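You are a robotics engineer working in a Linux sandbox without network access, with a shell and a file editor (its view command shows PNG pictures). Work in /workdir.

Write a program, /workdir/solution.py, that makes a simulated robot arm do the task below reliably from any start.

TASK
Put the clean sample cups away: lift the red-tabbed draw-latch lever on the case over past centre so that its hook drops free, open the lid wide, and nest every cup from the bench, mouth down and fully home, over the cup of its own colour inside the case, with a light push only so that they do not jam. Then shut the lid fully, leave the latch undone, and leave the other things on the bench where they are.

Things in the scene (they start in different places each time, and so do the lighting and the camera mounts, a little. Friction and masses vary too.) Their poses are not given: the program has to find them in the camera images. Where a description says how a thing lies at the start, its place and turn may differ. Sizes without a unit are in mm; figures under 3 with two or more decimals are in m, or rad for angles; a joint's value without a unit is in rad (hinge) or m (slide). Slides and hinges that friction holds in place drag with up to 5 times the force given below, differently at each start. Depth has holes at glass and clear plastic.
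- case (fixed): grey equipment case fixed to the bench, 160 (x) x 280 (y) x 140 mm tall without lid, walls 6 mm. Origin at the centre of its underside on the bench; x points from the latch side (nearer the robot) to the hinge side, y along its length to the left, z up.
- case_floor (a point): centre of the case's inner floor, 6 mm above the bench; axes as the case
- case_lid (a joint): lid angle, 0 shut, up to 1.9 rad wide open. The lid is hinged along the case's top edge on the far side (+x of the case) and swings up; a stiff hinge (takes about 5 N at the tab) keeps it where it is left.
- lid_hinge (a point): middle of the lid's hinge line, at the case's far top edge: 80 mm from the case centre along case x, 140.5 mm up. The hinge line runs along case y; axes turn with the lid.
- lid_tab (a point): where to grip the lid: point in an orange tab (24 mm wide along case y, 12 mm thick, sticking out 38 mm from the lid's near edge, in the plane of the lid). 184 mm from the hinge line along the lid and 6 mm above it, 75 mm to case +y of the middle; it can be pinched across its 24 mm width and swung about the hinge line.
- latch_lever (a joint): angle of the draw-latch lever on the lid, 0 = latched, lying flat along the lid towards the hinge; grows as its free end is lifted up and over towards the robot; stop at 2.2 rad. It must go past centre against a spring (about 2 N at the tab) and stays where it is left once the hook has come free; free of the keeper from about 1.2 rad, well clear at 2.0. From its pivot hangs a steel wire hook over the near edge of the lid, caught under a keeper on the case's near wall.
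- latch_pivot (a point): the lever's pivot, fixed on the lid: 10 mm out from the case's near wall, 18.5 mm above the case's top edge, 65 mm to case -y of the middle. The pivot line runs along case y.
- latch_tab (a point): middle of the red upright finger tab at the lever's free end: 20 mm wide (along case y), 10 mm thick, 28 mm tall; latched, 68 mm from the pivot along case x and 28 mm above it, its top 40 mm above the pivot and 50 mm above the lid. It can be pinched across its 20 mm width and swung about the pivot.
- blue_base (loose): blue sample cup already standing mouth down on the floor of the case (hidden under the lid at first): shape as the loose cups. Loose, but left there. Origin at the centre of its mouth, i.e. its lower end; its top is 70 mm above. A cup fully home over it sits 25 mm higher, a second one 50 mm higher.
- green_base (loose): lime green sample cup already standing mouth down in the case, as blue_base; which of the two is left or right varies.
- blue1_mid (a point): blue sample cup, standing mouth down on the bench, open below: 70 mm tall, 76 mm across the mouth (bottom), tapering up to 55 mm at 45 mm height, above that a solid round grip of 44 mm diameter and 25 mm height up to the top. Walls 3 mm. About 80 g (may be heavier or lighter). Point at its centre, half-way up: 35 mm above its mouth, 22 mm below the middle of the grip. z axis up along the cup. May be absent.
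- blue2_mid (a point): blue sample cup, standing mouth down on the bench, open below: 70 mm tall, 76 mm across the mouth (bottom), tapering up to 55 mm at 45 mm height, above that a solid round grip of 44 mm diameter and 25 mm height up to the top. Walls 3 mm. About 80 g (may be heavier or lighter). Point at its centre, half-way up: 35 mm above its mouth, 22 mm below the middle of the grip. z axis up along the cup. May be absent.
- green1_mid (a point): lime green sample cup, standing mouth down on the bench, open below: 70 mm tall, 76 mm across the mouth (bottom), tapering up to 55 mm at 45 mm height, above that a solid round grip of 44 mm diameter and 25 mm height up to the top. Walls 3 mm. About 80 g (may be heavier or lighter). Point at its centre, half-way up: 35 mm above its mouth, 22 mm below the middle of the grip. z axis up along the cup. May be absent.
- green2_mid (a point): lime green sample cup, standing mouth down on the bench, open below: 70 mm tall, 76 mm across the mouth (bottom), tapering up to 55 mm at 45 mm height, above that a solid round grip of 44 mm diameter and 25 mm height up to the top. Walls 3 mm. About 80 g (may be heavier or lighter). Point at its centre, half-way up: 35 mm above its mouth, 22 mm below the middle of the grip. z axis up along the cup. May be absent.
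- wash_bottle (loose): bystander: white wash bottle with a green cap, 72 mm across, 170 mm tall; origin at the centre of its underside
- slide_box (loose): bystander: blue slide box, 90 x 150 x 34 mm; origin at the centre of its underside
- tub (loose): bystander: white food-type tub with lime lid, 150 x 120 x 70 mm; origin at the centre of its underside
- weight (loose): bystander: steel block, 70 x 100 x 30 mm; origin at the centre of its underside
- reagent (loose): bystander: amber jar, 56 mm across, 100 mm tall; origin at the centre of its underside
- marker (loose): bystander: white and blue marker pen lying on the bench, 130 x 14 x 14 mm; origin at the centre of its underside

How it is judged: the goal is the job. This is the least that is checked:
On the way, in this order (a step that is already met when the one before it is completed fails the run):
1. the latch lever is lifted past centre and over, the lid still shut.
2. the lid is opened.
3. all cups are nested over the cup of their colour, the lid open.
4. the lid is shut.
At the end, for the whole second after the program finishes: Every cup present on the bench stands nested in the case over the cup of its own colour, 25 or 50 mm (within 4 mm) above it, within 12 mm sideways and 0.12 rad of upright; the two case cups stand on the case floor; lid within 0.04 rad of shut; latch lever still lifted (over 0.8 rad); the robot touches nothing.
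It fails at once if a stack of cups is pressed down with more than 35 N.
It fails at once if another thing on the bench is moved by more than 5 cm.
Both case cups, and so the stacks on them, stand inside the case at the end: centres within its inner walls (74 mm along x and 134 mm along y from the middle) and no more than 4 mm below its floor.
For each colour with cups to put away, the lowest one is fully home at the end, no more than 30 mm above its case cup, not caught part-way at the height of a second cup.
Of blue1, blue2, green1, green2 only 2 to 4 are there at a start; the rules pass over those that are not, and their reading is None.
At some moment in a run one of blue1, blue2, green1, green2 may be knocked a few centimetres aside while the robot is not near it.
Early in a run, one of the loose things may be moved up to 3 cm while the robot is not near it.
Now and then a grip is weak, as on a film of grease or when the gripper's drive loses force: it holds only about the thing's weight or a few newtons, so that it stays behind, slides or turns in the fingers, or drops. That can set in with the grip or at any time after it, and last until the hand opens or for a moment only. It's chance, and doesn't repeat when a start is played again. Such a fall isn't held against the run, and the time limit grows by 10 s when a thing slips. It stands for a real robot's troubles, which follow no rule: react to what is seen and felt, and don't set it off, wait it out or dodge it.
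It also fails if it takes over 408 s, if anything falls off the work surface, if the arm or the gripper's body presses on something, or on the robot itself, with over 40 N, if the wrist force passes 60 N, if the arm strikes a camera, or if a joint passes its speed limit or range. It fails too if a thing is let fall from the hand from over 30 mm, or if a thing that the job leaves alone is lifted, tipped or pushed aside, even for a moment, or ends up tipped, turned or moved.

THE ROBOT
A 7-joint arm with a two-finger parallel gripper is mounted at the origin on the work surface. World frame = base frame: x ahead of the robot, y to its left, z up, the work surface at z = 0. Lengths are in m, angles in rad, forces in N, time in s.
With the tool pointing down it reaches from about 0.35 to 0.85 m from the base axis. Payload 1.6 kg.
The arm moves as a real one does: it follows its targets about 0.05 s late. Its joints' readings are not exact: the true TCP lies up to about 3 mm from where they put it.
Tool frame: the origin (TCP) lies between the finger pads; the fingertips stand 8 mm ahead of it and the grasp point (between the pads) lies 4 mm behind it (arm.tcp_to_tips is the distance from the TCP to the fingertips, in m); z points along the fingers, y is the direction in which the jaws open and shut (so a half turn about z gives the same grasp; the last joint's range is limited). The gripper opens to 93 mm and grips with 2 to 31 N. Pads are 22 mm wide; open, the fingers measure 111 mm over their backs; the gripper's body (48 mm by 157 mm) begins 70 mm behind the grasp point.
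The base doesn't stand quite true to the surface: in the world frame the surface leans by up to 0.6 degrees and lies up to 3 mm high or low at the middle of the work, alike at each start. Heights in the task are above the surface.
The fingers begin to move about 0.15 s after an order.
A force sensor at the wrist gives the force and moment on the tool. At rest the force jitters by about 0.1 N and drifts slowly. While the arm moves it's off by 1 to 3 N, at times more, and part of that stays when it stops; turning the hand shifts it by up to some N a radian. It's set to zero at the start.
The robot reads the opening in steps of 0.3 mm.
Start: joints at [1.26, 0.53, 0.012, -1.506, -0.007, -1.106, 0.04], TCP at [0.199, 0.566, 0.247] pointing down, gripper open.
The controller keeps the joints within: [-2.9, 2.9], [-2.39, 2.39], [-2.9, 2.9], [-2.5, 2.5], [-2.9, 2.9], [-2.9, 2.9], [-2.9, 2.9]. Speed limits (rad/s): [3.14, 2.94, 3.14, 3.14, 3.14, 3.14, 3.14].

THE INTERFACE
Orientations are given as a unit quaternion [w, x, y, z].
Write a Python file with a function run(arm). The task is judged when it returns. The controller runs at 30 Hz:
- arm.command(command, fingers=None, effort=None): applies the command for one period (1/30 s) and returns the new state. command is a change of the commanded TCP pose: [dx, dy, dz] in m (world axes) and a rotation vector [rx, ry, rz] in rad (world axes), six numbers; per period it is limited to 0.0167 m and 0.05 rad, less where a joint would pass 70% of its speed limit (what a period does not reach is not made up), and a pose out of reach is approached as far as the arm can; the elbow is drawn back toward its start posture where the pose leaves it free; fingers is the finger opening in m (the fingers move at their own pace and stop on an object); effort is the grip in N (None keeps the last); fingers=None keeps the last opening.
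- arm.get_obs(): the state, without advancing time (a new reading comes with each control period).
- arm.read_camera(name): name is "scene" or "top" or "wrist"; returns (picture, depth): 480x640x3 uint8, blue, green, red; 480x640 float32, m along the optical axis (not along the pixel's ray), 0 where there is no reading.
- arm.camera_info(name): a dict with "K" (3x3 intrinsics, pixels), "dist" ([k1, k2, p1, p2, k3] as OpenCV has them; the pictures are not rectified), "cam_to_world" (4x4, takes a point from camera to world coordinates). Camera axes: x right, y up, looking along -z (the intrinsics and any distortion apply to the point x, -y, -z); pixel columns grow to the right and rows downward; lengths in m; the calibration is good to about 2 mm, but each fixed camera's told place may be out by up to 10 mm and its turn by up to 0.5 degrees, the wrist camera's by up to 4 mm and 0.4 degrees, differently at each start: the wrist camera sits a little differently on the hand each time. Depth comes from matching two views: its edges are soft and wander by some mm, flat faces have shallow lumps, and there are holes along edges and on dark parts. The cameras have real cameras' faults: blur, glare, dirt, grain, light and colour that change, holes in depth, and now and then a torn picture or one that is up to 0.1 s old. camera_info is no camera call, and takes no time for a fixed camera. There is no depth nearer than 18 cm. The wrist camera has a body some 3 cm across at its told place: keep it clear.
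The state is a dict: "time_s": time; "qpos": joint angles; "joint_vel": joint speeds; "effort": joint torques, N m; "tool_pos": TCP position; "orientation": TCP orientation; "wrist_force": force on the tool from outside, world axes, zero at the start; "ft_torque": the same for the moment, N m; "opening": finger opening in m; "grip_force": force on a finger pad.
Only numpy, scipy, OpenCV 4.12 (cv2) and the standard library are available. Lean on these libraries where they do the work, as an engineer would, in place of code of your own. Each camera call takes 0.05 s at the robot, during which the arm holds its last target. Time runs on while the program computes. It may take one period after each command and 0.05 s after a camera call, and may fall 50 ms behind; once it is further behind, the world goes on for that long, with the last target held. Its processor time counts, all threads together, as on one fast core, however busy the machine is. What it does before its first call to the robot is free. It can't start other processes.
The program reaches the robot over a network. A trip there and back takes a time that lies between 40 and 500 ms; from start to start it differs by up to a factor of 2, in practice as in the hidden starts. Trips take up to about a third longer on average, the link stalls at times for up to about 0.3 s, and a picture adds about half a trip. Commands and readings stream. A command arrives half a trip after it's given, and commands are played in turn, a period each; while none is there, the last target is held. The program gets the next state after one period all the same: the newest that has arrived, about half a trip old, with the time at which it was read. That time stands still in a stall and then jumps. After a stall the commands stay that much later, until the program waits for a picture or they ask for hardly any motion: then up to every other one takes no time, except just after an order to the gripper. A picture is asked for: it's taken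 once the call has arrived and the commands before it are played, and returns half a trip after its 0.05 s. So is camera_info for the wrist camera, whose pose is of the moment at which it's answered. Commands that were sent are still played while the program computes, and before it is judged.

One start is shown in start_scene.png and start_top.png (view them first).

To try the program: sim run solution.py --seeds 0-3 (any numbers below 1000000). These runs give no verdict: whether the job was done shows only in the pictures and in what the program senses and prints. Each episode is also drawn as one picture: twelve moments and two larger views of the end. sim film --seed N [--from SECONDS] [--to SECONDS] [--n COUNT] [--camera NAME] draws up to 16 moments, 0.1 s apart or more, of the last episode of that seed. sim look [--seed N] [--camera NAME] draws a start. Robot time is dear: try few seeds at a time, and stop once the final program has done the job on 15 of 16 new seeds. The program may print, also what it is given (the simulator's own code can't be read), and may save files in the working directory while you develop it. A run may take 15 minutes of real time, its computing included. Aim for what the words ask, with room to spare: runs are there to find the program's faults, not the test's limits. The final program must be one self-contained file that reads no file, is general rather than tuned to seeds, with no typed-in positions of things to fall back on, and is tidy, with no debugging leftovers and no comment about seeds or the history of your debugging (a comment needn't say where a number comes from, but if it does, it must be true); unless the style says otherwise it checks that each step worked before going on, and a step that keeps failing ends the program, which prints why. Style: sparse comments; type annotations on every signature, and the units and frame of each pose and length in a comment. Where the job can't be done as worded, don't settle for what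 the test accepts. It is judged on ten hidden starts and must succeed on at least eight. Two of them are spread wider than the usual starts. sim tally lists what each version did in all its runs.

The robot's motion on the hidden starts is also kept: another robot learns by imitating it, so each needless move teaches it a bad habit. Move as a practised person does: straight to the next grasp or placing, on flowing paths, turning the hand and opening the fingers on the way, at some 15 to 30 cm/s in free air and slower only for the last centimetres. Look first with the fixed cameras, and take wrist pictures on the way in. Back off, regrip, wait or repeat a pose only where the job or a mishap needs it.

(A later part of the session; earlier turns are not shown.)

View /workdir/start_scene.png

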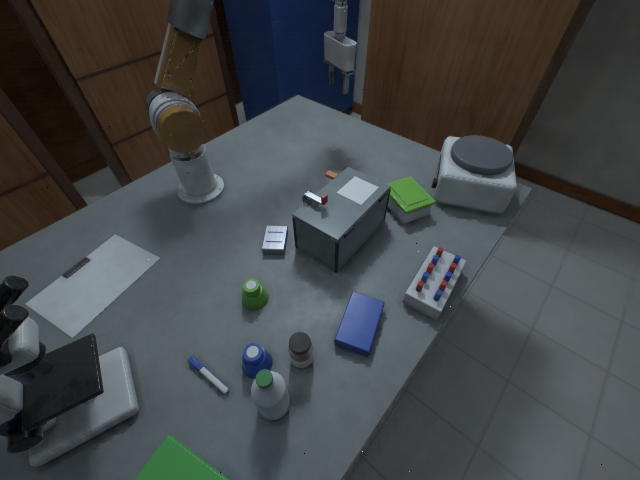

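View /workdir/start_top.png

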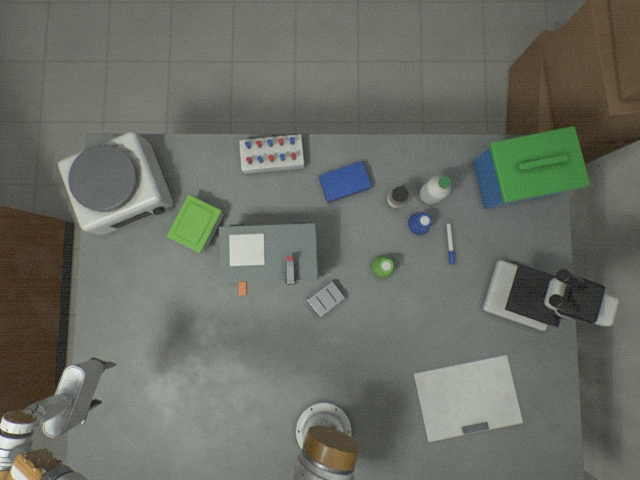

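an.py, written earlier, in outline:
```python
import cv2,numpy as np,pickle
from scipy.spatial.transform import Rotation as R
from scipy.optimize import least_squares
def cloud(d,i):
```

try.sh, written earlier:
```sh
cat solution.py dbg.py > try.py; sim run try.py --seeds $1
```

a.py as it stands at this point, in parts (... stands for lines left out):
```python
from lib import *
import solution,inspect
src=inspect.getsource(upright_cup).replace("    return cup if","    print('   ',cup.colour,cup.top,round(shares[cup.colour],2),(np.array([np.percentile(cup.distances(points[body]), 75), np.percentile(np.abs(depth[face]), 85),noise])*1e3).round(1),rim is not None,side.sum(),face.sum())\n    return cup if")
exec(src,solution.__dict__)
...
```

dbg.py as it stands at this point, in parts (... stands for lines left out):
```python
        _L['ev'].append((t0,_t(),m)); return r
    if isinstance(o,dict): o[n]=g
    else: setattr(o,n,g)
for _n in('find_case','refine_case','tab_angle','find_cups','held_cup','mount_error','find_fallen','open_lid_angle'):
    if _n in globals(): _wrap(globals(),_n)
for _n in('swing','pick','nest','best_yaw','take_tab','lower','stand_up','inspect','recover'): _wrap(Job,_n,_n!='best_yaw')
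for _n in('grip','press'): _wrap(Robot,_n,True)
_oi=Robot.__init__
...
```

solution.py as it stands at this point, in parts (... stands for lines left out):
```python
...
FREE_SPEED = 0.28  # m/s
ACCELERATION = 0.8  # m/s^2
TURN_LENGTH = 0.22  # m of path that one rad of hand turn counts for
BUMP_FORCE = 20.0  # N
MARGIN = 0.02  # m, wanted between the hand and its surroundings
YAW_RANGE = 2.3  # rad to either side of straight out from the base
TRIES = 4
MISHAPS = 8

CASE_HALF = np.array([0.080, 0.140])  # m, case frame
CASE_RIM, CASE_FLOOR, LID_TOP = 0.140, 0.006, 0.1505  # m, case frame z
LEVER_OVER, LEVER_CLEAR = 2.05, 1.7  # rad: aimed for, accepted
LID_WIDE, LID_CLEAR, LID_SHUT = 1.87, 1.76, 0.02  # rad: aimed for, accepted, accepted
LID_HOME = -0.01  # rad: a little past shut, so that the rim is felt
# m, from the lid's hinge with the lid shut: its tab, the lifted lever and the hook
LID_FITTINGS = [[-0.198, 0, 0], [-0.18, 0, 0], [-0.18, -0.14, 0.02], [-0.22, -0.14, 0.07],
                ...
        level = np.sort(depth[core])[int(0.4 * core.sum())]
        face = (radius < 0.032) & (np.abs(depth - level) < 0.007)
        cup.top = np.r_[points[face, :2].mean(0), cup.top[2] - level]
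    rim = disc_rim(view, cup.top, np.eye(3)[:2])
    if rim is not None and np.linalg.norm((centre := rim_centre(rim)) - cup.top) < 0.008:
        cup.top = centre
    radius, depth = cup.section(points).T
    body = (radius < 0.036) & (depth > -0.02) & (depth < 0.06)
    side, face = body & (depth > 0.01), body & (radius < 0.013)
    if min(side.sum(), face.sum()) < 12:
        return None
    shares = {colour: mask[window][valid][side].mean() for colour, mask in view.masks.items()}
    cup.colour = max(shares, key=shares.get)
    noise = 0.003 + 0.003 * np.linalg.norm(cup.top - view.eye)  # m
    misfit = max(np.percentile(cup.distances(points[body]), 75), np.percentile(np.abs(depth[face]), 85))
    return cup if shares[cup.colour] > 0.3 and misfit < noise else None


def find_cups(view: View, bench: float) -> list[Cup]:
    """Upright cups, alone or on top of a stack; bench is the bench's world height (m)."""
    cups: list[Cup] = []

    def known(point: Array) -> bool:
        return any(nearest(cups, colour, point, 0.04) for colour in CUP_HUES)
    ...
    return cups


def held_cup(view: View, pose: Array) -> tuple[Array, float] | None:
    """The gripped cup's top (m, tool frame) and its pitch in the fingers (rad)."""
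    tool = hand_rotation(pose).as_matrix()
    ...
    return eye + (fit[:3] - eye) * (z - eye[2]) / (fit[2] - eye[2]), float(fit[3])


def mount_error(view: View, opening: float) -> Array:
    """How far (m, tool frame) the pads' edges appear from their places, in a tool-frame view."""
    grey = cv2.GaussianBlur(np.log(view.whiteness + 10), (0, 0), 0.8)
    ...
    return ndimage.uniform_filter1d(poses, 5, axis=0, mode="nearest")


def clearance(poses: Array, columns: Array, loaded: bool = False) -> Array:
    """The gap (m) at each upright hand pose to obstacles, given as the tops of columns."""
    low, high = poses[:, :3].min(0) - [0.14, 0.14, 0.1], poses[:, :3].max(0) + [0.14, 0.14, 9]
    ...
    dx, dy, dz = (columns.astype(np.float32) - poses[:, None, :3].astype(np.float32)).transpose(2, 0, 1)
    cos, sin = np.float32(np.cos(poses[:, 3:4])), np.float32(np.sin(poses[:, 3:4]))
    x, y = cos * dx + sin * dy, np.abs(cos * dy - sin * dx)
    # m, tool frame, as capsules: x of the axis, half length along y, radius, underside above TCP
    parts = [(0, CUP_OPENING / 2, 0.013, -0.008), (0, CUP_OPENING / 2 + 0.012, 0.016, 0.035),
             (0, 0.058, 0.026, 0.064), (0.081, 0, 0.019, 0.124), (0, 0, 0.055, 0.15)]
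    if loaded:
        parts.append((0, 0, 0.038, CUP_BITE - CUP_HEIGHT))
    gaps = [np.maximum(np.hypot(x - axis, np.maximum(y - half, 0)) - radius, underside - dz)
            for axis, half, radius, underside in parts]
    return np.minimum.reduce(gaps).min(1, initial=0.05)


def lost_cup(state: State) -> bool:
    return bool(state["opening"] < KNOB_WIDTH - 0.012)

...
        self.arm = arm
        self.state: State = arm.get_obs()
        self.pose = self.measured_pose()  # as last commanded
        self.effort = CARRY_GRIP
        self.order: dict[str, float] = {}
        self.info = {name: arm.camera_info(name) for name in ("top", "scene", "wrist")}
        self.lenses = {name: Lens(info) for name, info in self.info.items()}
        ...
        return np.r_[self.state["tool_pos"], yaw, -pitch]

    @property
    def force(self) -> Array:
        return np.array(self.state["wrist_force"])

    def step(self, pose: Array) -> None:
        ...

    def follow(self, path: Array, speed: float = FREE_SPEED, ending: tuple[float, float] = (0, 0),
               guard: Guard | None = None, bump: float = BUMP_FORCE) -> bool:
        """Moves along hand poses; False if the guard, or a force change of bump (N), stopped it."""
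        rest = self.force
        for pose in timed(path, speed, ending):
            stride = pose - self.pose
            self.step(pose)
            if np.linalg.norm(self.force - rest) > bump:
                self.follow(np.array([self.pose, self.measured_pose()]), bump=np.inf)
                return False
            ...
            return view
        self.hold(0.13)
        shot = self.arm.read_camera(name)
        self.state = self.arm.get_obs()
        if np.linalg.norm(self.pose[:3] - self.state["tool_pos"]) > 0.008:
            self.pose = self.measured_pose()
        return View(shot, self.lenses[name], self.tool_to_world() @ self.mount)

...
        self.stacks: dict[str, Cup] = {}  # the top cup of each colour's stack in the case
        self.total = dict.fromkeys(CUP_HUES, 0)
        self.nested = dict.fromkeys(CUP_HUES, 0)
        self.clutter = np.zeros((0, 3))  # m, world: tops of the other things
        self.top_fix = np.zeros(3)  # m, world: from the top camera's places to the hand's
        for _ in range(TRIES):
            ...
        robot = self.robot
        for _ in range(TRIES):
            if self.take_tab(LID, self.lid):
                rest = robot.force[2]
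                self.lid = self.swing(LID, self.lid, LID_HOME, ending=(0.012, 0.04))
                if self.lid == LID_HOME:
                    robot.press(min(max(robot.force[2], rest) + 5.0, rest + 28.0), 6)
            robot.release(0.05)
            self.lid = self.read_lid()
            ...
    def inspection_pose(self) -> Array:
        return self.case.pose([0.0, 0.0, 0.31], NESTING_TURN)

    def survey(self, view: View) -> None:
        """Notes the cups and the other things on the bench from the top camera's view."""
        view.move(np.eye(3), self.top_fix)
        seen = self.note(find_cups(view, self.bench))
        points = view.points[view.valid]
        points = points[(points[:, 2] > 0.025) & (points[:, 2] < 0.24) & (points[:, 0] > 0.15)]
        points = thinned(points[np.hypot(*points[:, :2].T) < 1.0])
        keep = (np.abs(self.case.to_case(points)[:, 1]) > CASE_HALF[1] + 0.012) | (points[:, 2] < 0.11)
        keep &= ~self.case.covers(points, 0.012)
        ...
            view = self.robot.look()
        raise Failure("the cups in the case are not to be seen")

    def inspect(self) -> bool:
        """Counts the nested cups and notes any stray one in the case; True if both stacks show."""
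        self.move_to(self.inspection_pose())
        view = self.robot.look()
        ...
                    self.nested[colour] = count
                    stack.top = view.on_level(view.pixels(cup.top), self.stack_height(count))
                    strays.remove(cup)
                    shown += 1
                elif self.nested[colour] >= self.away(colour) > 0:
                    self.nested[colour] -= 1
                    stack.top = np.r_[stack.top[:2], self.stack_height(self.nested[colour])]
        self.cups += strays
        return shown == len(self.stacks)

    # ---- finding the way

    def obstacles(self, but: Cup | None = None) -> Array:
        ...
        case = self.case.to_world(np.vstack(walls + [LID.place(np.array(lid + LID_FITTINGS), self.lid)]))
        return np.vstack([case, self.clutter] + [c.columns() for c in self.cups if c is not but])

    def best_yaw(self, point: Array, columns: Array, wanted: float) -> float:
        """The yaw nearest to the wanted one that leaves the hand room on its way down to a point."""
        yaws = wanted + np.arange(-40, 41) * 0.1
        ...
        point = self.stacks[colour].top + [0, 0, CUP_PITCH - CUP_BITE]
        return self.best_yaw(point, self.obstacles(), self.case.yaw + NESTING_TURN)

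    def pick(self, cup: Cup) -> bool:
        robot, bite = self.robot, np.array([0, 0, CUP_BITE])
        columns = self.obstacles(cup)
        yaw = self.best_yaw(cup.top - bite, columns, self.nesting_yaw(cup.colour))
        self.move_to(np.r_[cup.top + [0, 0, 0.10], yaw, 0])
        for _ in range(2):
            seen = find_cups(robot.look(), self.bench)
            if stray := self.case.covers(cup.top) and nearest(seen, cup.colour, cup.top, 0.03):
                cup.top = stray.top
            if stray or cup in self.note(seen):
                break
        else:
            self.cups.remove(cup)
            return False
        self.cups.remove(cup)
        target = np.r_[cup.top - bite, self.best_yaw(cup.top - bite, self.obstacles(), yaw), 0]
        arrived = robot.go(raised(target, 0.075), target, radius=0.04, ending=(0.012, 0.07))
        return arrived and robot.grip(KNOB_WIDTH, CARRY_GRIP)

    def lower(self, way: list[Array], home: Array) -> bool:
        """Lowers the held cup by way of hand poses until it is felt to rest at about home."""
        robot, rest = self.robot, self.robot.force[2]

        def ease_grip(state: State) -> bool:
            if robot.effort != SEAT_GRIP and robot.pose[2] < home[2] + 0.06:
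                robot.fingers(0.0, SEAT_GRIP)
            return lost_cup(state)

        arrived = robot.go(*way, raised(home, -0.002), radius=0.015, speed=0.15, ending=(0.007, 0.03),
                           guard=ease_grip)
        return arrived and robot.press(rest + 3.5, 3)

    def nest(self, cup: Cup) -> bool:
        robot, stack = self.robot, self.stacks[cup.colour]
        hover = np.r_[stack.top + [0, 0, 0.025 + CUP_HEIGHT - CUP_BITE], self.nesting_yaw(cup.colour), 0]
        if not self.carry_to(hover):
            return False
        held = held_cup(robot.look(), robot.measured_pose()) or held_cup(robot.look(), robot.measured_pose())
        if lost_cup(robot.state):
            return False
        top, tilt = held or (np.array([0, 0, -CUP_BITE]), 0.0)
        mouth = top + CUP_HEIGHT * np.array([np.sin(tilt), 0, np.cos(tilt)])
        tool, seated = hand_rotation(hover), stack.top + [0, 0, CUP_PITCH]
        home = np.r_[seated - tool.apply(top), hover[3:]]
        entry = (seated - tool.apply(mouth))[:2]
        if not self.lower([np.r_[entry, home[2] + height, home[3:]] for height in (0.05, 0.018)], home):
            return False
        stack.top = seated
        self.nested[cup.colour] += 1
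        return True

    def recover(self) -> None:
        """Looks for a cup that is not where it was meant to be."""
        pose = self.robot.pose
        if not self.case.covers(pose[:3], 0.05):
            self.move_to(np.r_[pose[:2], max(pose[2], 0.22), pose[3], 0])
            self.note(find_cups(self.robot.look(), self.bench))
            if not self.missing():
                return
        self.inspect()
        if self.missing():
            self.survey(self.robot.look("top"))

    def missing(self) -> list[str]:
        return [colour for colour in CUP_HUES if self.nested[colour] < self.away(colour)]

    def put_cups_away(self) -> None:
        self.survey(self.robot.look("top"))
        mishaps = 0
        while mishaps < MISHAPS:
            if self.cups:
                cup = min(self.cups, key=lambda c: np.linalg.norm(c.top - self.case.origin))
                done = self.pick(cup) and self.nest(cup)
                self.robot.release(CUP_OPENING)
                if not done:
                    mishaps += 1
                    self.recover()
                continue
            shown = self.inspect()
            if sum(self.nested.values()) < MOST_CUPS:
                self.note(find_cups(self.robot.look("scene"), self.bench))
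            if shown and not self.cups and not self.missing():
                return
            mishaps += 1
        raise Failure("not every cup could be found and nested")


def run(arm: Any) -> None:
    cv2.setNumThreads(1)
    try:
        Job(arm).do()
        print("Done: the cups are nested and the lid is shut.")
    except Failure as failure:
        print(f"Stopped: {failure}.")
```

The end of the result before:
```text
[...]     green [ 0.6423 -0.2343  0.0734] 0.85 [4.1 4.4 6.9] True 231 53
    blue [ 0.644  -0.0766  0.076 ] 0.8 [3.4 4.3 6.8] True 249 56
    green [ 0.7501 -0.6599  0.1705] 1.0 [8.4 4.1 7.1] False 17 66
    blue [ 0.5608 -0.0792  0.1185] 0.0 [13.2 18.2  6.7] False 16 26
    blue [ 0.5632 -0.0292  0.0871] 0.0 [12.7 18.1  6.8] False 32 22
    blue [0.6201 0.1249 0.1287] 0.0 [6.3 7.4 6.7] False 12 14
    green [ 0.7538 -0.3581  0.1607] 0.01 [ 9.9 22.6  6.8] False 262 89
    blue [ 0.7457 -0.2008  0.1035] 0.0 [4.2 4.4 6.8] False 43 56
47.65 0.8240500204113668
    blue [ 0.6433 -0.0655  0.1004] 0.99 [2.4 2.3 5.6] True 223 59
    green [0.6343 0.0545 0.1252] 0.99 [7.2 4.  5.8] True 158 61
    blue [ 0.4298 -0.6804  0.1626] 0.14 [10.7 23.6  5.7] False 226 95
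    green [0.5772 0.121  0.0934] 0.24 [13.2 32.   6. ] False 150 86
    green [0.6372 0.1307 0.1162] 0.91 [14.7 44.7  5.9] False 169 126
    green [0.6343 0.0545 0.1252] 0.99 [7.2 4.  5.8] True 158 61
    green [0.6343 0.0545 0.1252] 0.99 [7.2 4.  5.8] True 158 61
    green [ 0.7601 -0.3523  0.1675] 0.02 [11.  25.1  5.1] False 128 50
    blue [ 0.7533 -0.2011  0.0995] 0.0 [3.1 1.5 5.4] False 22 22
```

```bash
cd /workdir; python3 - <<'E'
exec(open('ed.py').read())
rep("BUMP_FORCE = 20.0","BUMP_FORCE = 28.0")
rep("LID_HOME = -0.01 ","LID_HOME = -0.016 ")
rep("YAW_RANGE =","SHOULDER, WRIST_LENGTH = np.array([0.0, 0.0, 0.277]), 0.292  # m: world; from the TCP\nYAW_RANGE =")
span("    rim = disc_rim(view, cup.top, np.eye(3)[:2])","def find_cups(",'''    rim = disc_rim(view, cup.top, np.eye(3)[:2])
    marked = rim is not None and np.linalg.norm((centre := rim_centre(rim)) - cup.top) < 0.008
    if marked:
        cup.top = centre
    radius, depth = cup.section(points).T
    body = (radius < 0.036) & (depth > -0.02) & (depth < 0.06)
    side, face = body & (depth > 0.01), body & (radius < 0.012)
    if min(side.sum(), face.sum()) < 12:
        return None
    painted = {colour: mask[window][valid] for colour, mask in view.masks.items()}
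    cup.colour = max(painted, key=lambda colour: painted[colour][side].sum())
    if painted[cup.colour][side].mean() < 0.35 or painted[cup.colour][face].mean() > 0.5:
        return None
    noise = 0.003 + (0.007 if marked else 0.003) * np.linalg.norm(cup.top - view.eye)  # m
    misfit = max(np.percentile(cup.distances(points[body]), 75), np.percentile(np.abs(depth[face]), 85))
    return cup if misfit < noise else None


''')
span("def held_cup(","def mount_error(",'''def fallen_cup(view: View, colour: str, bench: float, standing: list[Cup]) -> Cup | None:
    """A cup in any attitude that explains points of its colour which the standing cups do not."""
    points = view.points[view.valid & view.masks[colour]].astype(float)
    points = points[(np.abs(points[:, 2] - bench - 0.115) < 0.11) & (np.hypot(*points[:, :2].T) < 0.95)]
    noise = 0.002 + 0.004 * (view.eye[2] - bench)  # m
    for cup in standing:
        points = points[cup.distances(points) > 2 * noise]

    def posed(guess: Array) -> Cup:
        axis = np.sin(guess[4]) * heading(guess[3]) + np.cos(guess[4]) * UP
        return Cup(colour, guess[:3] + 0.04 * axis, axis)

    def misfit(guess: Array, near: Array) -> Array:
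        return posed(guess).distances(near)

    best, best_share = None, 0.7
    for group in clusters(points[points[:, 2] > bench + 0.042], 0.006):
        if len(group) < 60 or not 0.04 < np.ptp(group, axis=0).max() < 0.11:
            continue
        middle = group.mean(0) - 0.025 * UP
        near = points[np.linalg.norm(points - middle, axis=1) < 0.06]
        near = np.vstack([part[::len(part) // 100 + 1] for part in (group, near)])
        fits = [least_squares(misfit, np.r_[middle, azimuth, tilt], args=(near,), loss="cauchy",
                              f_scale=noise, x_scale=[1, 1, 1, 25, 25], max_nfev=15)
                for azimuth, tilt in product(np.arange(6) * np.pi / 3, (0.7, 1.8))]
        cup = posed(min(fits, key=lambda fit: fit.cost).x)
        if (share := (cup.distances(group) < noise).mean()) > best_share:
            best, best_share = cup, share
    return best


def held_cup(view: View, pose: Array, gripped: Array) -> tuple[Array, float]:
    """The held cup's top (m, tool frame; gripped is where it was at first) and its pitch (rad)."""
    tool = hand_rotation(pose).as_matrix()
    rim = disc_rim(view, pose[:3] + tool @ gripped, tool.T[:2])
    if rim is None:
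        return gripped, 0.0
    eye, rays = (view.eye - pose[:3]) @ tool, (rim - view.eye) @ tool

    def misfit(guess: Array) -> Array:
        normal = np.array([np.sin(guess[3]), 0, np.cos(guess[3])])
        hits = eye + rays * (((guess[:3] - eye) @ normal) / (rays @ normal))[:, None]
        return np.linalg.norm(hits - guess[:3], axis=1) - DISC_RADIUS

    start = np.r_[(rim.mean(0) - pose[:3]) @ tool, 0.0]
    fit = least_squares(misfit, start, loss="cauchy", f_scale=0.0003, x_scale=[1, 1, 1, 30])
    if np.percentile(np.abs(fit.fun), 75) > 0.0005:
        return gripped, 0.0
    # The disc's size and its bearing each tell a slide only roughly: small ones are not believed.
    ray = (fit.x[:3] - eye) / (fit.x[2] - eye[2])
    slide = (fit.x[2] + eye[2] + (gripped[0] - eye[0]) / ray[0]) / 2 - gripped[2]
    z = gripped[2] + (slide if abs(slide) > 0.004 else 0.0)
    return eye + ray * (z - eye[2]), float(fit.x[3]) if abs(fit.x[3]) > 0.09 else 0.0


''')
span("def clearance(","    # m, tool frame, as capsules",'''def clearance(poses: Array, obstacles: Array, loaded: bool = False) -> Array:
    """The gap (m) at each hand pose to obstacle points; upright, their tops are enough."""
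    reach = 0.14 + 0.25 * np.abs(np.sin(poses[:, 4])).max()
    low, high = poses[:, :3].min(0) - [reach, reach, 0.1], poses[:, :3].max(0) + [reach, reach, 1]
    obstacles = obstacles[np.all((obstacles > low) & (obstacles < high), axis=1)]
    tool = Rotation.from_euler("ZY", poses[:, 3:] * [1, -1]).as_matrix().astype(np.float32)
    x, y, up = ((obstacles - poses[:, None, :3]).astype(np.float32) @ tool).transpose(2, 0, 1)
''')
rep("np.maximum(y - half, 0)) - radius, underside - dz)","np.maximum(np.abs(y) - half, 0)) - radius, underside - up)")
rep("def lost_cup(",'''def filled(tops: Array, floor: float) -> Array:
    """Points all the way down the columns under the tops, to a world height (m)."""
    points = (tops[:, None] - np.arange(0, 0.35, 0.015)[:, None] * UP).reshape(-1, 3)
    return points[points[:, 2] > floor]


def within_reach(pose: Array) -> bool:
    """Whether a leaning hand pose keeps the joints off their limits and the camera off the bench."""
    tool = hand_rotation(pose)
    stretch = np.linalg.norm(pose[:3] - tool.apply([0, 0, WRIST_LENGTH]) - SHOULDER)
    turn = pose[3] - np.arctan2(pose[1], pose[0])
    camera = pose[2] + tool.apply([0.081, 0, -0.144])[2]
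    return bool(0.37 < stretch < 0.85 and abs(turn) < YAW_RANGE and pose[4] * np.cos(turn) < 0.55
                and camera > 0.04)


def leaning_in(pose: Array) -> list[Array]:
    """Hand poses from upright, high above a leaning pose, down to it."""
    return [np.r_[pose[:2], 0.27, pose[3], 0], raised(pose, 0.07), pose]


def lost_cup(''')
rep("        self.effort = CARRY_GRIP\n","        self.effort = CARRY_GRIP  # N, as last ordered\n        self.rest = self.force  # N, world: the reading when last at rest in free air\n        self.lags: list[float] = []  # s, from an order to the reading that shows it\n")
rep('''a force change of bump (N), stopped it."""
        rest = self.force
''','''a force of bump (N), stopped it."""
        # Readings come late, so the load of the step before may still show.
        bump = max(bump, np.linalg.norm(self.force - self.rest) + 12.0)
''')
rep("self.force - rest) > bump:","self.force - self.rest) > bump:")
span("    def wait(","    def look(",'''    def wait(self, seconds: float, until: Guard) -> float:
        """Holds still until a state passes the test, at most seconds; returns the time taken (s)."""
        start, periods = self.state["time_s"], 0
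        while self.state["time_s"] - start < seconds and not until(self.state):
            self.step(self.pose)
            periods += 1
        return periods * PERIOD

    def grip(self, width: float, effort: float) -> bool:
        """Closes the fingers; True if they come to rest on something of about this width (m)."""
        self.fingers(0.0, effort)
        parted, readings = self.state["opening"] - 0.003, {}

        def at_rest(state: State) -> bool:
            readings[state["time_s"]] = state["opening"]
            return len(readings) >= 3 and np.ptp(list(readings.values())[-3:]) < 0.001

        self.lags.append(self.wait(2.0, lambda state: state["opening"] < parted))
        self.wait(1.5, at_rest)
        return abs(self.state["opening"] - width) < 0.005

    def release(self, opening: float) -> None:
        """Opens the fingers (m) and gives them time to part."""
        self.fingers(opening)
        self.hold(0.23)

    def press(self, force: float, steps: int) -> bool:
        """Edges down, 2.5 mm at a time, until the upward force on the hand passes force (N)."""
        def felt(state: State) -> bool:
            return bool(state["wrist_force"][2] > force)

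        self.wait(float(np.median(self.lags)), felt)
        for _ in range(steps):
            if not felt(self.state):
                self.go(raised(self.pose, -0.0025), bump=45.0)
                self.wait(float(np.median(self.lags)), felt)
        return felt(self.state)

''')
rep("        self.state = self.arm.get_obs()\n        if np","        self.state = self.arm.get_obs()\n        self.rest = self.force\n        if np")
rep("""                rest = robot.force[2]
""","")
rep("robot.press(min(max(robot.force[2], rest) + 5.0, rest + 28.0), 6)","drag = np.clip(robot.force[2] - robot.rest[2], 2.0, 26.0)  # N\n                    robot.press(robot.rest[2] + drag + 3.0, 5)")
rep("        self.clutter = np.zeros","        self.vacated: list[Array] = []  # m, world: where the tops of bench cups have been\n        self.clutter = np.zeros")
# inspection returns its view
rep('''    def inspect(self) -> bool:
        """Counts the nested cups and notes any stray one in the case; True if both stacks show."""''','''    def inspect(self) -> View:
        """Looks into the case, counts the nested cups and notes any stray one."""''')
rep("        shown = 0\n","")
rep("                    shown += 1\n","")
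span("                elif self.nested[colour] >= self.away","    # ---- finding the way",'''                    continue
            if self.nested[colour] and not self.missing():
                self.nested[colour] -= 1
                stack.top = np.r_[stack.top[:2], self.stack_height(self.nested[colour])]
        self.cups += strays
        return view

    def missing(self) -> list[str]:
        """The colours of cups that are neither nested nor known to be standing about."""
        return [colour for colour in CUP_HUES if self.nested[colour] < self.away(colour)]

    def stacked(self) -> list[Cup]:
        return [Cup(colour, np.r_[stack.top[:2], self.stack_height(count)])
                for colour, stack in self.stacks.items() for count in range(self.nested[colour] + 1)]

    def searching_views(self, place: Array | None) -> Iterator[View]:
        """Views of a place (m, world), of the case and of the bench, noting the cups in each."""
        if place is not None and not self.case.covers(place):
            self.move_to(np.r_[place[:2], 0.24, self.robot.pose[3], 0])
            view = self.robot.look()
            self.note(find_cups(view, self.bench))
            yield view
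        yield self.inspect()
        view = self.robot.look("top")
        self.survey(view, clutter=False)
        yield view
        view = self.robot.look("scene")
        self.note(find_cups(view, self.bench))
        yield view

''')
rep("    def survey(self, view: View) -> None:","    def survey(self, view: View, clutter: bool = True) -> None:")
rep("        seen = self.note(find_cups(view, self.bench))\n","        seen = self.note(find_cups(view, self.bench))\n        if not clutter:\n            return\n")
rep("    def best_yaw(",'''    def surroundings(self, cup: Cup) -> Array:
        """The obstacles to gripping a cup, with the stacks that it does not stand on."""
        stacks = [stack.columns() for stack in self.stacks.values()
                  if np.linalg.norm((stack.top - cup.top)[:2]) > 0.02]
        return np.vstack([self.obstacles(cup), *stacks])

    def best_yaw(''')
span("    def pick(","def run(",'''    def pick(self, cup: Cup) -> bool:
        robot, bite = self.robot, CUP_BITE * UP
        yaw = self.best_yaw(cup.top - bite, self.surroundings(cup), self.nesting_yaw(cup.colour))
        self.move_to(np.r_[cup.top + 0.10 * UP, yaw, 0])
        found = self.sight(cup) or self.sight(cup)
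        self.cups.remove(cup)
        if not found:
            return False
        if not self.case.covers(cup.top):
            self.vacated.append(cup.top)
        target = np.r_[cup.top - bite, self.best_yaw(cup.top - bite, self.surroundings(cup), yaw), 0]
        arrived = robot.go(raised(target, 0.075), target, radius=0.04, ending=(0.012, 0.07))
        return arrived and robot.grip(KNOB_WIDTH, CARRY_GRIP)

    def sight(self, cup: Cup) -> bool:
        """Takes a wrist picture and corrects the cup's place from it, if it shows."""
        seen = find_cups(self.robot.look(), self.bench)
        if not self.case.covers(cup.top):
            return cup in self.note(seen)
        if same := nearest(seen, cup.colour, cup.top, 0.03):
            cup.top = same.top
        return same is not None

    def lower(self, way: list[Array], home: Array) -> bool:
        """Lowers the held cup by way of hand poses until it is felt to rest at about home."""
        robot, rest = self.robot, self.robot.force[2]

        def ease_grip(state: State) -> bool:
            if robot.effort != SEAT_GRIP and robot.pose[2] < home[2] + 0.02:
                robot.fingers(0.0, SEAT_GRIP)
            return lost_cup(state)

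        arrived = robot.go(*way, raised(home, -0.003), radius=0.015, speed=0.15, ending=(0.008, 0.035),
                           guard=ease_grip)
        return arrived and robot.press(rest + 3.0, 2) and not lost_cup(robot.state)

    def nest(self, cup: Cup) -> bool:
        robot, stack = self.robot, self.stacks[cup.colour]
        gripped = robot.to_tool(cup.top) * [1, 0, 1]
        hover = np.r_[stack.top + (0.025 + CUP_HEIGHT - CUP_BITE) * UP, self.nesting_yaw(cup.colour), 0]
        if not self.carry_to(hover):
            return False
        top, tilt = held_cup(robot.look(), robot.measured_pose(), gripped)
        if lost_cup(robot.state):
            return False
        if abs(tilt) > 0.35:
            self.set_down(top, -tilt)
            return False
        mouth = top + CUP_HEIGHT * np.array([np.sin(tilt), 0, np.cos(tilt)])
        tool, seated = hand_rotation(hover), stack.top + CUP_PITCH * UP
        home = np.r_[seated - tool.apply(top), hover[3:]]
        entry = (seated - tool.apply(mouth))[:2]
        if not self.lower([np.r_[entry, home[2] + height, home[3:]] for height in (0.05, 0.018)], home):
            return False
        stack.top = seated
        self.nested[cup.colour] += 1
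        return True

    def roomiest(self, poses: list[Array], tops: Array, penalties: Array) -> Array:
        """The leaning hand pose that has most room on the way in, less its penalty (m)."""
        solid = filled(tops, self.bench)
        rooms = np.array([min(clearance(resampled(np.array(leaning_in(pose)), 0.06), solid).min(), 0.012)
                          if within_reach(pose) else -1.0 for pose in poses])
        if rooms.max(initial=-1.0) < 0.001:
            raise Failure("there is no room to stand a fallen cup up")
        return poses[np.where(rooms < 0.001, -1.0, rooms - penalties).argmax()]

    def set_down(self, top: Array, pitch: float) -> None:
        """Stands the held cup (its top: m, tool frame) on a free spot, the hand at pitch (rad)."""
        robot, tops = self.robot, self.obstacles()
        spots = [spot for spot in self.vacated
                 if all(np.linalg.norm((cup.top - spot)[:2]) > 0.085 for cup in self.cups)]
        poses = [np.r_[spot, robot.pose[3] + turn, pitch]
                 for spot in spots[-3:] for turn in np.arange(-4.0, 4.1, 0.4)]
        for pose in poses:
            pose[:3] -= hand_rotation(pose).apply(top)
        turns = np.array([abs(pose[3] - robot.pose[3]) for pose in poses])
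        high, above, home = leaning_in(self.roomiest(poses, tops, 0.001 * turns))
        if self.carry_to(high) and robot.go(above, guard=lost_cup):
            self.lower([], home)
            robot.release(CUP_OPENING)
            self.travel(above, high)

    def stand_up(self, seen: Cup) -> None:
        """Takes a fallen cup by its knob, turns it upright and puts it down."""
        robot = self.robot
        self.move_to(np.r_[seen.top[:2], max(seen.top[2] + 0.12, 0.22), robot.pose[3], 0])
        for _ in range(3 * TRIES):
            cup = fallen_cup(robot.look(), seen.colour, self.bench, self.stacked() + self.cups)
            if cup and np.linalg.norm(cup.top - seen.top) < 0.004:
                break
            seen = cup or seen
        else:
            return
        tilt, azimuth = np.arccos(cup.axis[2]), np.arctan2(cup.axis[1], cup.axis[0])
        poses = [np.r_[cup.top - 0.008 * cup.axis, azimuth + half_turns * np.pi, -lean * (-1) ** half_turns]
                 for half_turns in (-1, 0, 1) for lean in np.arange(max(tilt - 1.25, -0.3), 1.15, 0.1)]
        for pose in poses:
            pose[:3] += hand_rotation(pose).apply([0, 0, 0.004])
        leans = np.array([abs(abs(pose[4]) - tilt / 2) for pose in poses])
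        high, above, target = leaning_in(self.roomiest(poses, self.surroundings(cup), 0.004 * leans))
        self.travel(high, above, target, speed=0.2, ending=(0.015, 0.05))
        if robot.grip(KNOB_WIDTH, 31.0):
            top = robot.to_tool(cup.top) * [1, 0, 1]
            if robot.go(above, high, speed=0.2, guard=lost_cup):
                self.set_down(top, target[4] + np.copysign(tilt, cup.axis @ heading(target[3])))
        robot.release(CUP_OPENING)
        if robot.pose[4]:
            self.travel(leaning_in(robot.pose)[0])

    def recover(self, place: Array | None) -> Array | None:
        """Seeks missing cups, first at a place (m, world); returns where one was then stood up."""
        for view in self.searching_views(place):
            if not self.missing():
                break
            for colour in self.missing():
                if cup := fallen_cup(view, colour, self.bench, self.stacked() + self.cups):
                    self.stand_up(cup)
                    return self.robot.pose[:3]
        return None

    def put_cups_away(self) -> None:
        self.survey(self.robot.look("top"))
        place, checked = None, False
        for _ in range(MOST_CUPS + 1 + MISHAPS):
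            if self.missing():
                place, checked = self.recover(place), False
            elif self.cups:
                cup = min(self.cups, key=lambda c: np.linalg.norm(c.top - self.case.origin))
                if self.pick(cup):
                    self.nest(cup)
                place, checked = np.array(self.robot.state["tool_pos"]), False
                self.robot.release(CUP_OPENING)
            elif checked:
                return
            else:
                self.inspect()
                if sum(self.nested.values()) < MOST_CUPS:
                    self.note(find_cups(self.robot.look("scene"), self.bench))
                place, checked = None, True
        raise Failure("not every cup could be found and nested")


''')
rep("MISHAPS = 8","MISHAPS = 14")
rep("    @property\n    def force(",'''    def to_tool(self, point: Array) -> Array:
        """A world point (m) in the tool frame."""
        return measured_rotation(self.state).inv().apply(point - self.state["tool_pos"])

    @property
    def force(''')
save()
E
sed -i "s/'find_fallen'/'fallen_cup'/; s/'stand_up',/'stand_up','set_down','roomiest',/; s/_n!='best_yaw'/_n not in('best_yaw','roomiest','lower')/" dbg.py
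python3 -c "import solution"; time sh try.sh 0-3; tail -n 100 d/e[5-8]_* | grep -v -e best_yaw -e take_tab
```

```text
seed 0: ran (55.23 s, 0.13 s of it while the program computed)
  peaks (forces smoothed over 0.04 s; joint_speed as a share of its limit): {'wrist_N': 19.42, 'joint_speed': 0.32}
  printed:
    Done: the cups are nested and the lid is shut.
    d/r7_4167.pkl
seed 1: ran (46.77 s, 0.11 s of it while the program computed)
  peaks (forces smoothed over 0.04 s; joint_speed as a share of its limit): {'wrist_N': 18.83, 'joint_speed': 0.32}
  printed:
    Done: the cups are nested and the lid is shut.
    d/r5_4162.pkl
seed 2: ran (53.61 s, 0.12 s of it while the program computed)
  peaks (forces smoothed over 0.04 s; joint_speed as a share of its limit): {'wrist_N': 21.72, 'joint_speed': 0.29}
  printed:
    Done: the cups are nested and the lid is shut.
    d/r6_4072.pkl
seed 3: ran (64.83 s, 0.12 s of it while the program computed)
  peaks (forces smoothed over 0.04 s; joint_speed as a share of its limit): {'wrist_N': 16.85, 'joint_speed': 0.32}
  printed:
    Done: the cups are nested and the lid is shut.
    d/r8_4131.pkl
seed 0 drawn, picture: /workdir/pics/film_10_0.png
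seed 1 drawn, picture: /workdir/pics/film_10_1.png
seed 2 drawn, picture: /workdir/pics/film_10_2.png
seed 3 drawn, picture: /workdir/pics/film_10_3.png
4 run
==> d/e5_4162.txt <==
0.0-0.0 mount_error  -> [-0.0005 -0.0042  0.    ]
0.0-0.0 find_case  -> Case(origin=array([0.5951, 0.0608, 0.    ]), yaw=0.20000000000000107)
4.9-4.9 refine_case  -> Case(origin=array([0.6082, 0.0483, 0.002 ]), yaw=0.1747467452340336)
4.9-4.9 find_cups  -> (blue[ 0.4299 -0.2467  0.0719], green[ 0.5344 -0.1847  0.0711])
6.0-6.8 grip (0.0200, 22.0000) -> True
6.8-8.4 swing (latch lever, 0.0000, 2.0500) -> 2.0500
10.2-10.2 tab_angle  -> 2.0300
11.4-12.1 grip (0.0240, 30.0000) -> True
12.1-14.5 swing (lid, 0.0000, 1.8700) -> 1.8700
16.8-16.8 open_lid_angle  -> 1.8471
16.8-16.8 find_cups  -> (blue[ 0.6185 -0.0177  0.0761], green[0.5919 0.1073 0.0779], green[ 0.5257 -0.1849  0.0674])
16.8-16.8 find_cups  -> (blue[ 0.4298 -0.2467  0.0722], green[ 0.5351 -0.1849  0.0699], blue[ 0.6223 -0.0167  0.0771])
19.8-19.8 find_cups  -> (blue[ 0.4253 -0.2508  0.0693], green[ 0.5311 -0.1896  0.0701])
20.8-21.5 grip (0.0440, 22.0000) -> True
16.8-21.5 pick (green[ 0.5311 -0.1896  0.0701]) -> True
24.5-24.5 held_cup  -> ([-0.0002 -0.     -0.0092], 0.0000)
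25.4-25.7 press (2.4655, 2) -> True
24.5-25.7 lower  -> True
21.5-25.7 nest (green[ 0.5311 -0.1896  0.0701]) -> True
28.8-28.8 find_cups  -> (blue[ 0.4267 -0.2521  0.0711])
29.7-30.4 grip (0.0440, 22.0000) -> True
25.9-30.4 pick (blue[ 0.4267 -0.2521  0.0711]) -> True
33.3-33.3 held_cup  -> ([-0.0012  0.0001 -0.0094], 0.0000)
34.3-34.6 press (2.1890, 2) -> True
33.3-34.6 lower  -> True
30.4-34.6 nest (blue[ 0.4267 -0.2521  0.0711]) -> True
36.9-36.9 open_lid_angle  -> 1.8443
36.9-36.9 find_cups  -> (blue[ 0.6179 -0.0158  0.1016], green[0.5918 0.1084 0.1031])
34.8-36.9 inspect () -> view
36.9-36.9 find_cups  -> (blue[ 0.6237 -0.0253  0.1012])
38.8-39.6 grip (0.0240, 30.0000) -> True
39.6-42.2 swing (lid, 1.8443, -0.0160) -> -0.0160
42.2-43.4 press (9.0085, 5) -> True
45.2-45.2 tab_angle  -> -0.0060

==> d/e6_4072.txt <==
0.0-0.0 mount_error  -> [-0.002  -0.0005  0.    ]
0.0-0.0 find_case  -> Case(origin=array([0.6281, 0.1258, 0.    ]), yaw=-0.17999999999999927)
4.3-4.3 refine_case  -> Case(origin=array([ 0.6224,  0.1237, -0.0004]), yaw=-0.17318799132187157)
4.3-4.3 find_cups  -> (blue[ 0.3728 -0.2955  0.0703], blue[ 0.5359 -0.16    0.069 ], green[ 0.6345 -0.3045  0.0681])
5.3-5.9 grip (0.0200, 22.0000) -> True
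5.9-7.6 swing (latch lever, 0.0000, 2.0500) -> 2.0500
9.3-9.3 tab_angle  -> 2.0260
10.4-11.1 grip (0.0240, 30.0000) -> True
11.1-13.5 swing (lid, 0.0000, 1.8700) -> 1.8700
15.7-15.7 open_lid_angle  -> 1.8539
15.7-15.7 find_cups  -> (blue[ 0.5299 -0.1585  0.0648], blue[0.6053 0.0663 0.0734], green[0.6333 0.1877 0.0755], green[ 0.628  -0.3048  0.0632])
15.7-15.7 find_cups  -> (blue[ 0.3728 -0.2957  0.07  ], blue[ 0.5353 -0.1598  0.0705], blue[0.6092 0.0649 0.0741], green[ 0.6343 -0.3043  0.0693])
18.6-18.6 find_cups  -> (blue[ 0.5336 -0.1604  0.0681], green[ 0.6309 -0.3073  0.0672])
19.6-20.3 grip (0.0440, 22.0000) -> True
15.7-20.3 pick (blue[ 0.5336 -0.1604  0.0681]) -> True
22.9-22.9 held_cup  -> ([-0.0012 -0.0002 -0.0091], 0.0000)
23.9-24.0 press (2.4769, 2) -> True
22.9-24.0 lower  -> True
20.3-24.0 nest (blue[ 0.5336 -0.1604  0.0681]) -> True
27.1-27.1 find_cups  -> (green[ 0.6327 -0.3057  0.0674])
28.1-28.6 grip (0.0440, 22.0000) -> True
24.2-28.6 pick (green[ 0.6327 -0.3057  0.0674]) -> True
32.4-32.4 held_cup  -> ([-0.0011 -0.0003 -0.0096], 0.0000)
33.3-33.4 press (2.3414, 2) -> True
32.4-33.4 lower  -> True
28.6-33.4 nest (green[ 0.6327 -0.3057  0.0674]) -> True
36.9-36.9 find_cups  -> (blue[ 0.3716 -0.2972  0.068 ])
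37.9-38.6 grip (0.0440, 22.0000) -> True
33.7-38.6 pick (blue[ 0.3716 -0.2972  0.068 ]) -> True
41.8-41.8 held_cup  -> ([-0.0017 -0.0002 -0.0094], 0.0000)
42.8-42.9 press (1.8930, 2) -> True
41.8-42.9 lower  -> True
38.6-42.9 nest (blue[ 0.3716 -0.2972  0.068 ]) -> True
45.1-45.1 open_lid_angle  -> 1.8541
45.1-45.1 find_cups  -> (blue[0.6065 0.0686 0.1259], green[0.636  0.1896 0.1031])
43.2-45.1 inspect () -> view
45.1-45.1 find_cups  -> (blue[0.6026 0.0748 0.1254])
46.9-47.6 grip (0.0240, 30.0000) -> True
47.6-50.2 swing (lid, 1.8541, -0.0160) -> -0.0160
50.2-50.4 press (8.8399, 5) -> True
52.1-52.1 tab_angle  -> -0.0060

==> d/e7_4167.txt <==
0.0-0.0 mount_error  -> [ 0.     -0.0005  0.    ]
0.0-0.0 find_case  -> Case(origin=array([0.5745, 0.1658, 0.    ]), yaw=-0.17999999999999927)
4.3-4.3 refine_case  -> Case(origin=array([0.5707, 0.166 , 0.0018]), yaw=-0.19756330325523505)
4.3-4.3 find_cups  -> (blue[ 0.4338 -0.0536  0.0716], green[ 0.4498 -0.2826  0.0704], green[ 0.5628 -0.2534  0.0705])
5.3-6.0 grip (0.0200, 22.0000) -> True
6.0-7.7 swing (latch lever, 0.0000, 2.0500) -> 2.0500
9.4-9.4 tab_angle  -> 2.0260
10.6-11.2 grip (0.0240, 30.0000) -> True
11.2-13.6 swing (lid, 0.0000, 1.8700) -> 1.8700
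15.8-15.8 open_lid_angle  -> 1.8516
15.8-15.8 find_cups  -> (blue[0.5568 0.1106 0.0758], green[0.5865 0.2301 0.0777], green[ 0.5589 -0.2543  0.0624])
15.8-15.8 find_cups  -> (blue[ 0.4338 -0.0535  0.0731], green[ 0.4498 -0.2827  0.0703], blue[0.5604 0.1107 0.0786], green[ 0.5625 -0.2529  0.0727])
18.6-18.6 find_cups  -> (green[ 0.4481 -0.287   0.0668], blue[ 0.4327 -0.0568  0.0706])
19.6-20.2 grip (0.0440, 22.0000) -> True
15.8-20.2 pick (blue[ 0.4327 -0.0568  0.0706]) -> True
22.9-22.9 held_cup  -> ([-0.0013  0.0001 -0.0094], 0.0000)
23.8-24.0 press (2.1702, 2) -> True
22.9-24.0 lower  -> True
20.2-24.0 nest (blue[ 0.4327 -0.0568  0.0706]) -> True
27.2-27.2 find_cups  -> (green[ 0.449  -0.2864  0.0688], green[ 0.5627 -0.2573  0.0693])
28.2-28.9 grip (0.0440, 22.0000) -> True
24.1-28.9 pick (green[ 0.5627 -0.2573  0.0693]) -> True
32.7-32.7 held_cup  -> ([-0.0004 -0.     -0.0093], 0.0000)
33.7-33.8 press (2.5254, 2) -> True
32.7-33.8 lower  -> True
28.9-33.8 nest (green[ 0.5627 -0.2573  0.0693]) -> True
37.3-37.3 find_cups  -> (green[ 0.4499 -0.2876  0.0695])
38.3-38.9 grip (0.0440, 22.0000) -> True
34.1-38.9 pick (green[ 0.4499 -0.2876  0.0695]) -> True
42.5-42.5 held_cup  -> ([-0.0013  0.0001 -0.0095], 0.0000)
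43.5-43.6 press (2.7185, 2) -> True
42.5-43.6 lower  -> True
38.9-43.6 nest (green[ 0.4499 -0.2876  0.0695]) -> True
45.8-45.8 open_lid_angle  -> 1.8501
45.8-45.8 find_cups  -> (blue[0.5565 0.1149 0.1007], green[0.5862 0.2338 0.1278])
43.9-45.8 inspect () -> view
45.8-45.8 find_cups  -> (blue[0.5533 0.112  0.1036])
47.7-48.4 grip (0.0240, 30.0000) -> True
48.4-51.0 swing (lid, 1.8501, -0.0160) -> -0.0160
51.0-52.0 press (7.5980, 5) -> True
53.7-53.7 tab_angle  -> -0.0060

==> d/e8_4131.txt <==
0.0-0.0 mount_error  -> [ 0.0015 -0.001   0.    ]
0.0-0.0 find_case  -> Case(origin=array([ 0.6358, -0.0079,  0.    ]), yaw=0.020000000000000906)
5.1-5.1 refine_case  -> Case(origin=array([ 0.6395, -0.0009,  0.0018]), yaw=0.030169131615212747)
5.1-5.1 find_cups  -> (green[ 0.4006 -0.1669  0.0725], blue[ 0.5131 -0.1947  0.0729], green[ 0.6481 -0.2276  0.0727])
6.2-6.9 grip (0.0200, 22.0000) -> True
6.9-8.5 swing (latch lever, 0.0000, 2.0500) -> 2.0500
10.4-10.4 tab_angle  -> 2.0140
11.6-12.3 grip (0.0240, 30.0000) -> True
12.3-14.7 swing (lid, 0.0000, 1.8700) -> 1.8700
17.0-17.0 open_lid_angle  -> 1.8359
17.0-17.0 find_cups  -> (blue[ 0.5078 -0.1917  0.0681], green[ 0.6447 -0.2339  0.0669], blue[ 0.6429 -0.0672  0.076 ], green[0.627  0.0596 0.0779])
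17.0-17.0 find_cups  -> (green[ 0.4006 -0.1662  0.077 ], blue[ 0.5134 -0.1949  0.0711], green[ 0.6508 -0.2355  0.0706], blue[ 0.6481 -0.0697  0.0755])
19.9-19.9 find_cups  -> (blue[ 0.5106 -0.1949  0.071 ], green[ 0.6471 -0.2374  0.0704], green[ 0.3977 -0.1653  0.071 ])
20.9-21.6 grip (0.0440, 22.0000) -> True
17.0-21.6 pick (blue[ 0.5106 -0.1949  0.071 ]) -> True
24.1-24.1 held_cup  -> ([-0.0012 -0.0004 -0.0095], 0.0000)
25.0-25.3 press (1.8439, 2) -> True
24.1-25.3 lower  -> True
21.6-25.3 nest (blue[ 0.5106 -0.1949  0.071 ]) -> True
27.8-27.8 find_cups  -> (green[ 0.6473 -0.2362  0.071 ], blue[ 0.6454 -0.0666  0.1043])
28.8-29.4 grip (0.0440, 22.0000) -> True
25.5-29.4 pick (green[ 0.6473 -0.2362  0.071 ]) -> True
29.4-30.3 nest (green[ 0.6473 -0.2362  0.071 ]) -> False
31.7-31.7 find_cups  -> (green[ 0.3973 -0.1638  0.071 ], green[ 0.6444 -0.2335  0.0694], blue[ 0.6447 -0.0655  0.103 ])
30.5-31.7 recover ([ 0.6468 -0.2353  0.1227]) -> None
33.2-33.2 find_cups  -> (green[ 0.645  -0.2344  0.0704], blue[ 0.6452 -0.0663  0.1034])
34.2-34.9 grip (0.0440, 22.0000) -> True
31.7-34.9 pick (green[ 0.645  -0.2344  0.0704]) -> True
34.9-35.7 nest (green[ 0.645  -0.2344  0.0704]) -> False
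37.2-37.2 find_cups  -> (green[ 0.3924 -0.1458  0.0712], green[ 0.6424 -0.2312  0.0697], blue[ 0.6448 -0.0649  0.103 ])
36.0-37.2 recover ([ 0.6444 -0.2335  0.1198]) -> None
38.6-38.6 find_cups  -> (green[ 0.6426 -0.2327  0.0705], blue[ 0.6453 -0.0666  0.1038])
39.7-40.4 grip (0.0440, 22.0000) -> True
37.2-40.4 pick (green[ 0.6426 -0.2327  0.0705]) -> True
43.3-43.3 held_cup  -> ([-0.0011 -0.0004 -0.0092], 0.0000)
44.2-44.4 press (2.5125, 2) -> True
43.3-44.4 lower  -> True
40.4-44.4 nest (green[ 0.6426 -0.2327  0.0705]) -> True
47.2-47.2 find_cups  -> (green[ 0.3926 -0.1489  0.0718])
48.2-48.8 grip (0.0440, 22.0000) -> True
44.7-48.8 pick (green[ 0.3926 -0.1489  0.0718]) -> True
51.7-51.7 held_cup  -> ([-0.0013 -0.0004 -0.0094], 0.0000)
52.6-52.8 press (1.5200, 2) -> True
51.7-52.8 lower  -> True
48.8-52.8 nest (green[ 0.3926 -0.1489  0.0718]) -> True
55.0-55.0 open_lid_angle  -> 1.8355
55.0-55.0 find_cups  -> (blue[ 0.6429 -0.064   0.1016], green[0.6274 0.0614 0.1283])
53.0-55.0 inspect () -> view
55.0-55.0 find_cups  -> (blue[ 0.643  -0.0656  0.1004])
56.9-57.7 grip (0.0240, 30.0000) -> True
57.7-60.3 swing (lid, 1.8355, -0.0160) -> -0.0160
60.3-61.5 press (4.9442, 5) -> True
63.3-63.3 tab_angle  -> -0.0060

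real	6m6.087s
user	0m0.063s
sys	0m0.037s
```

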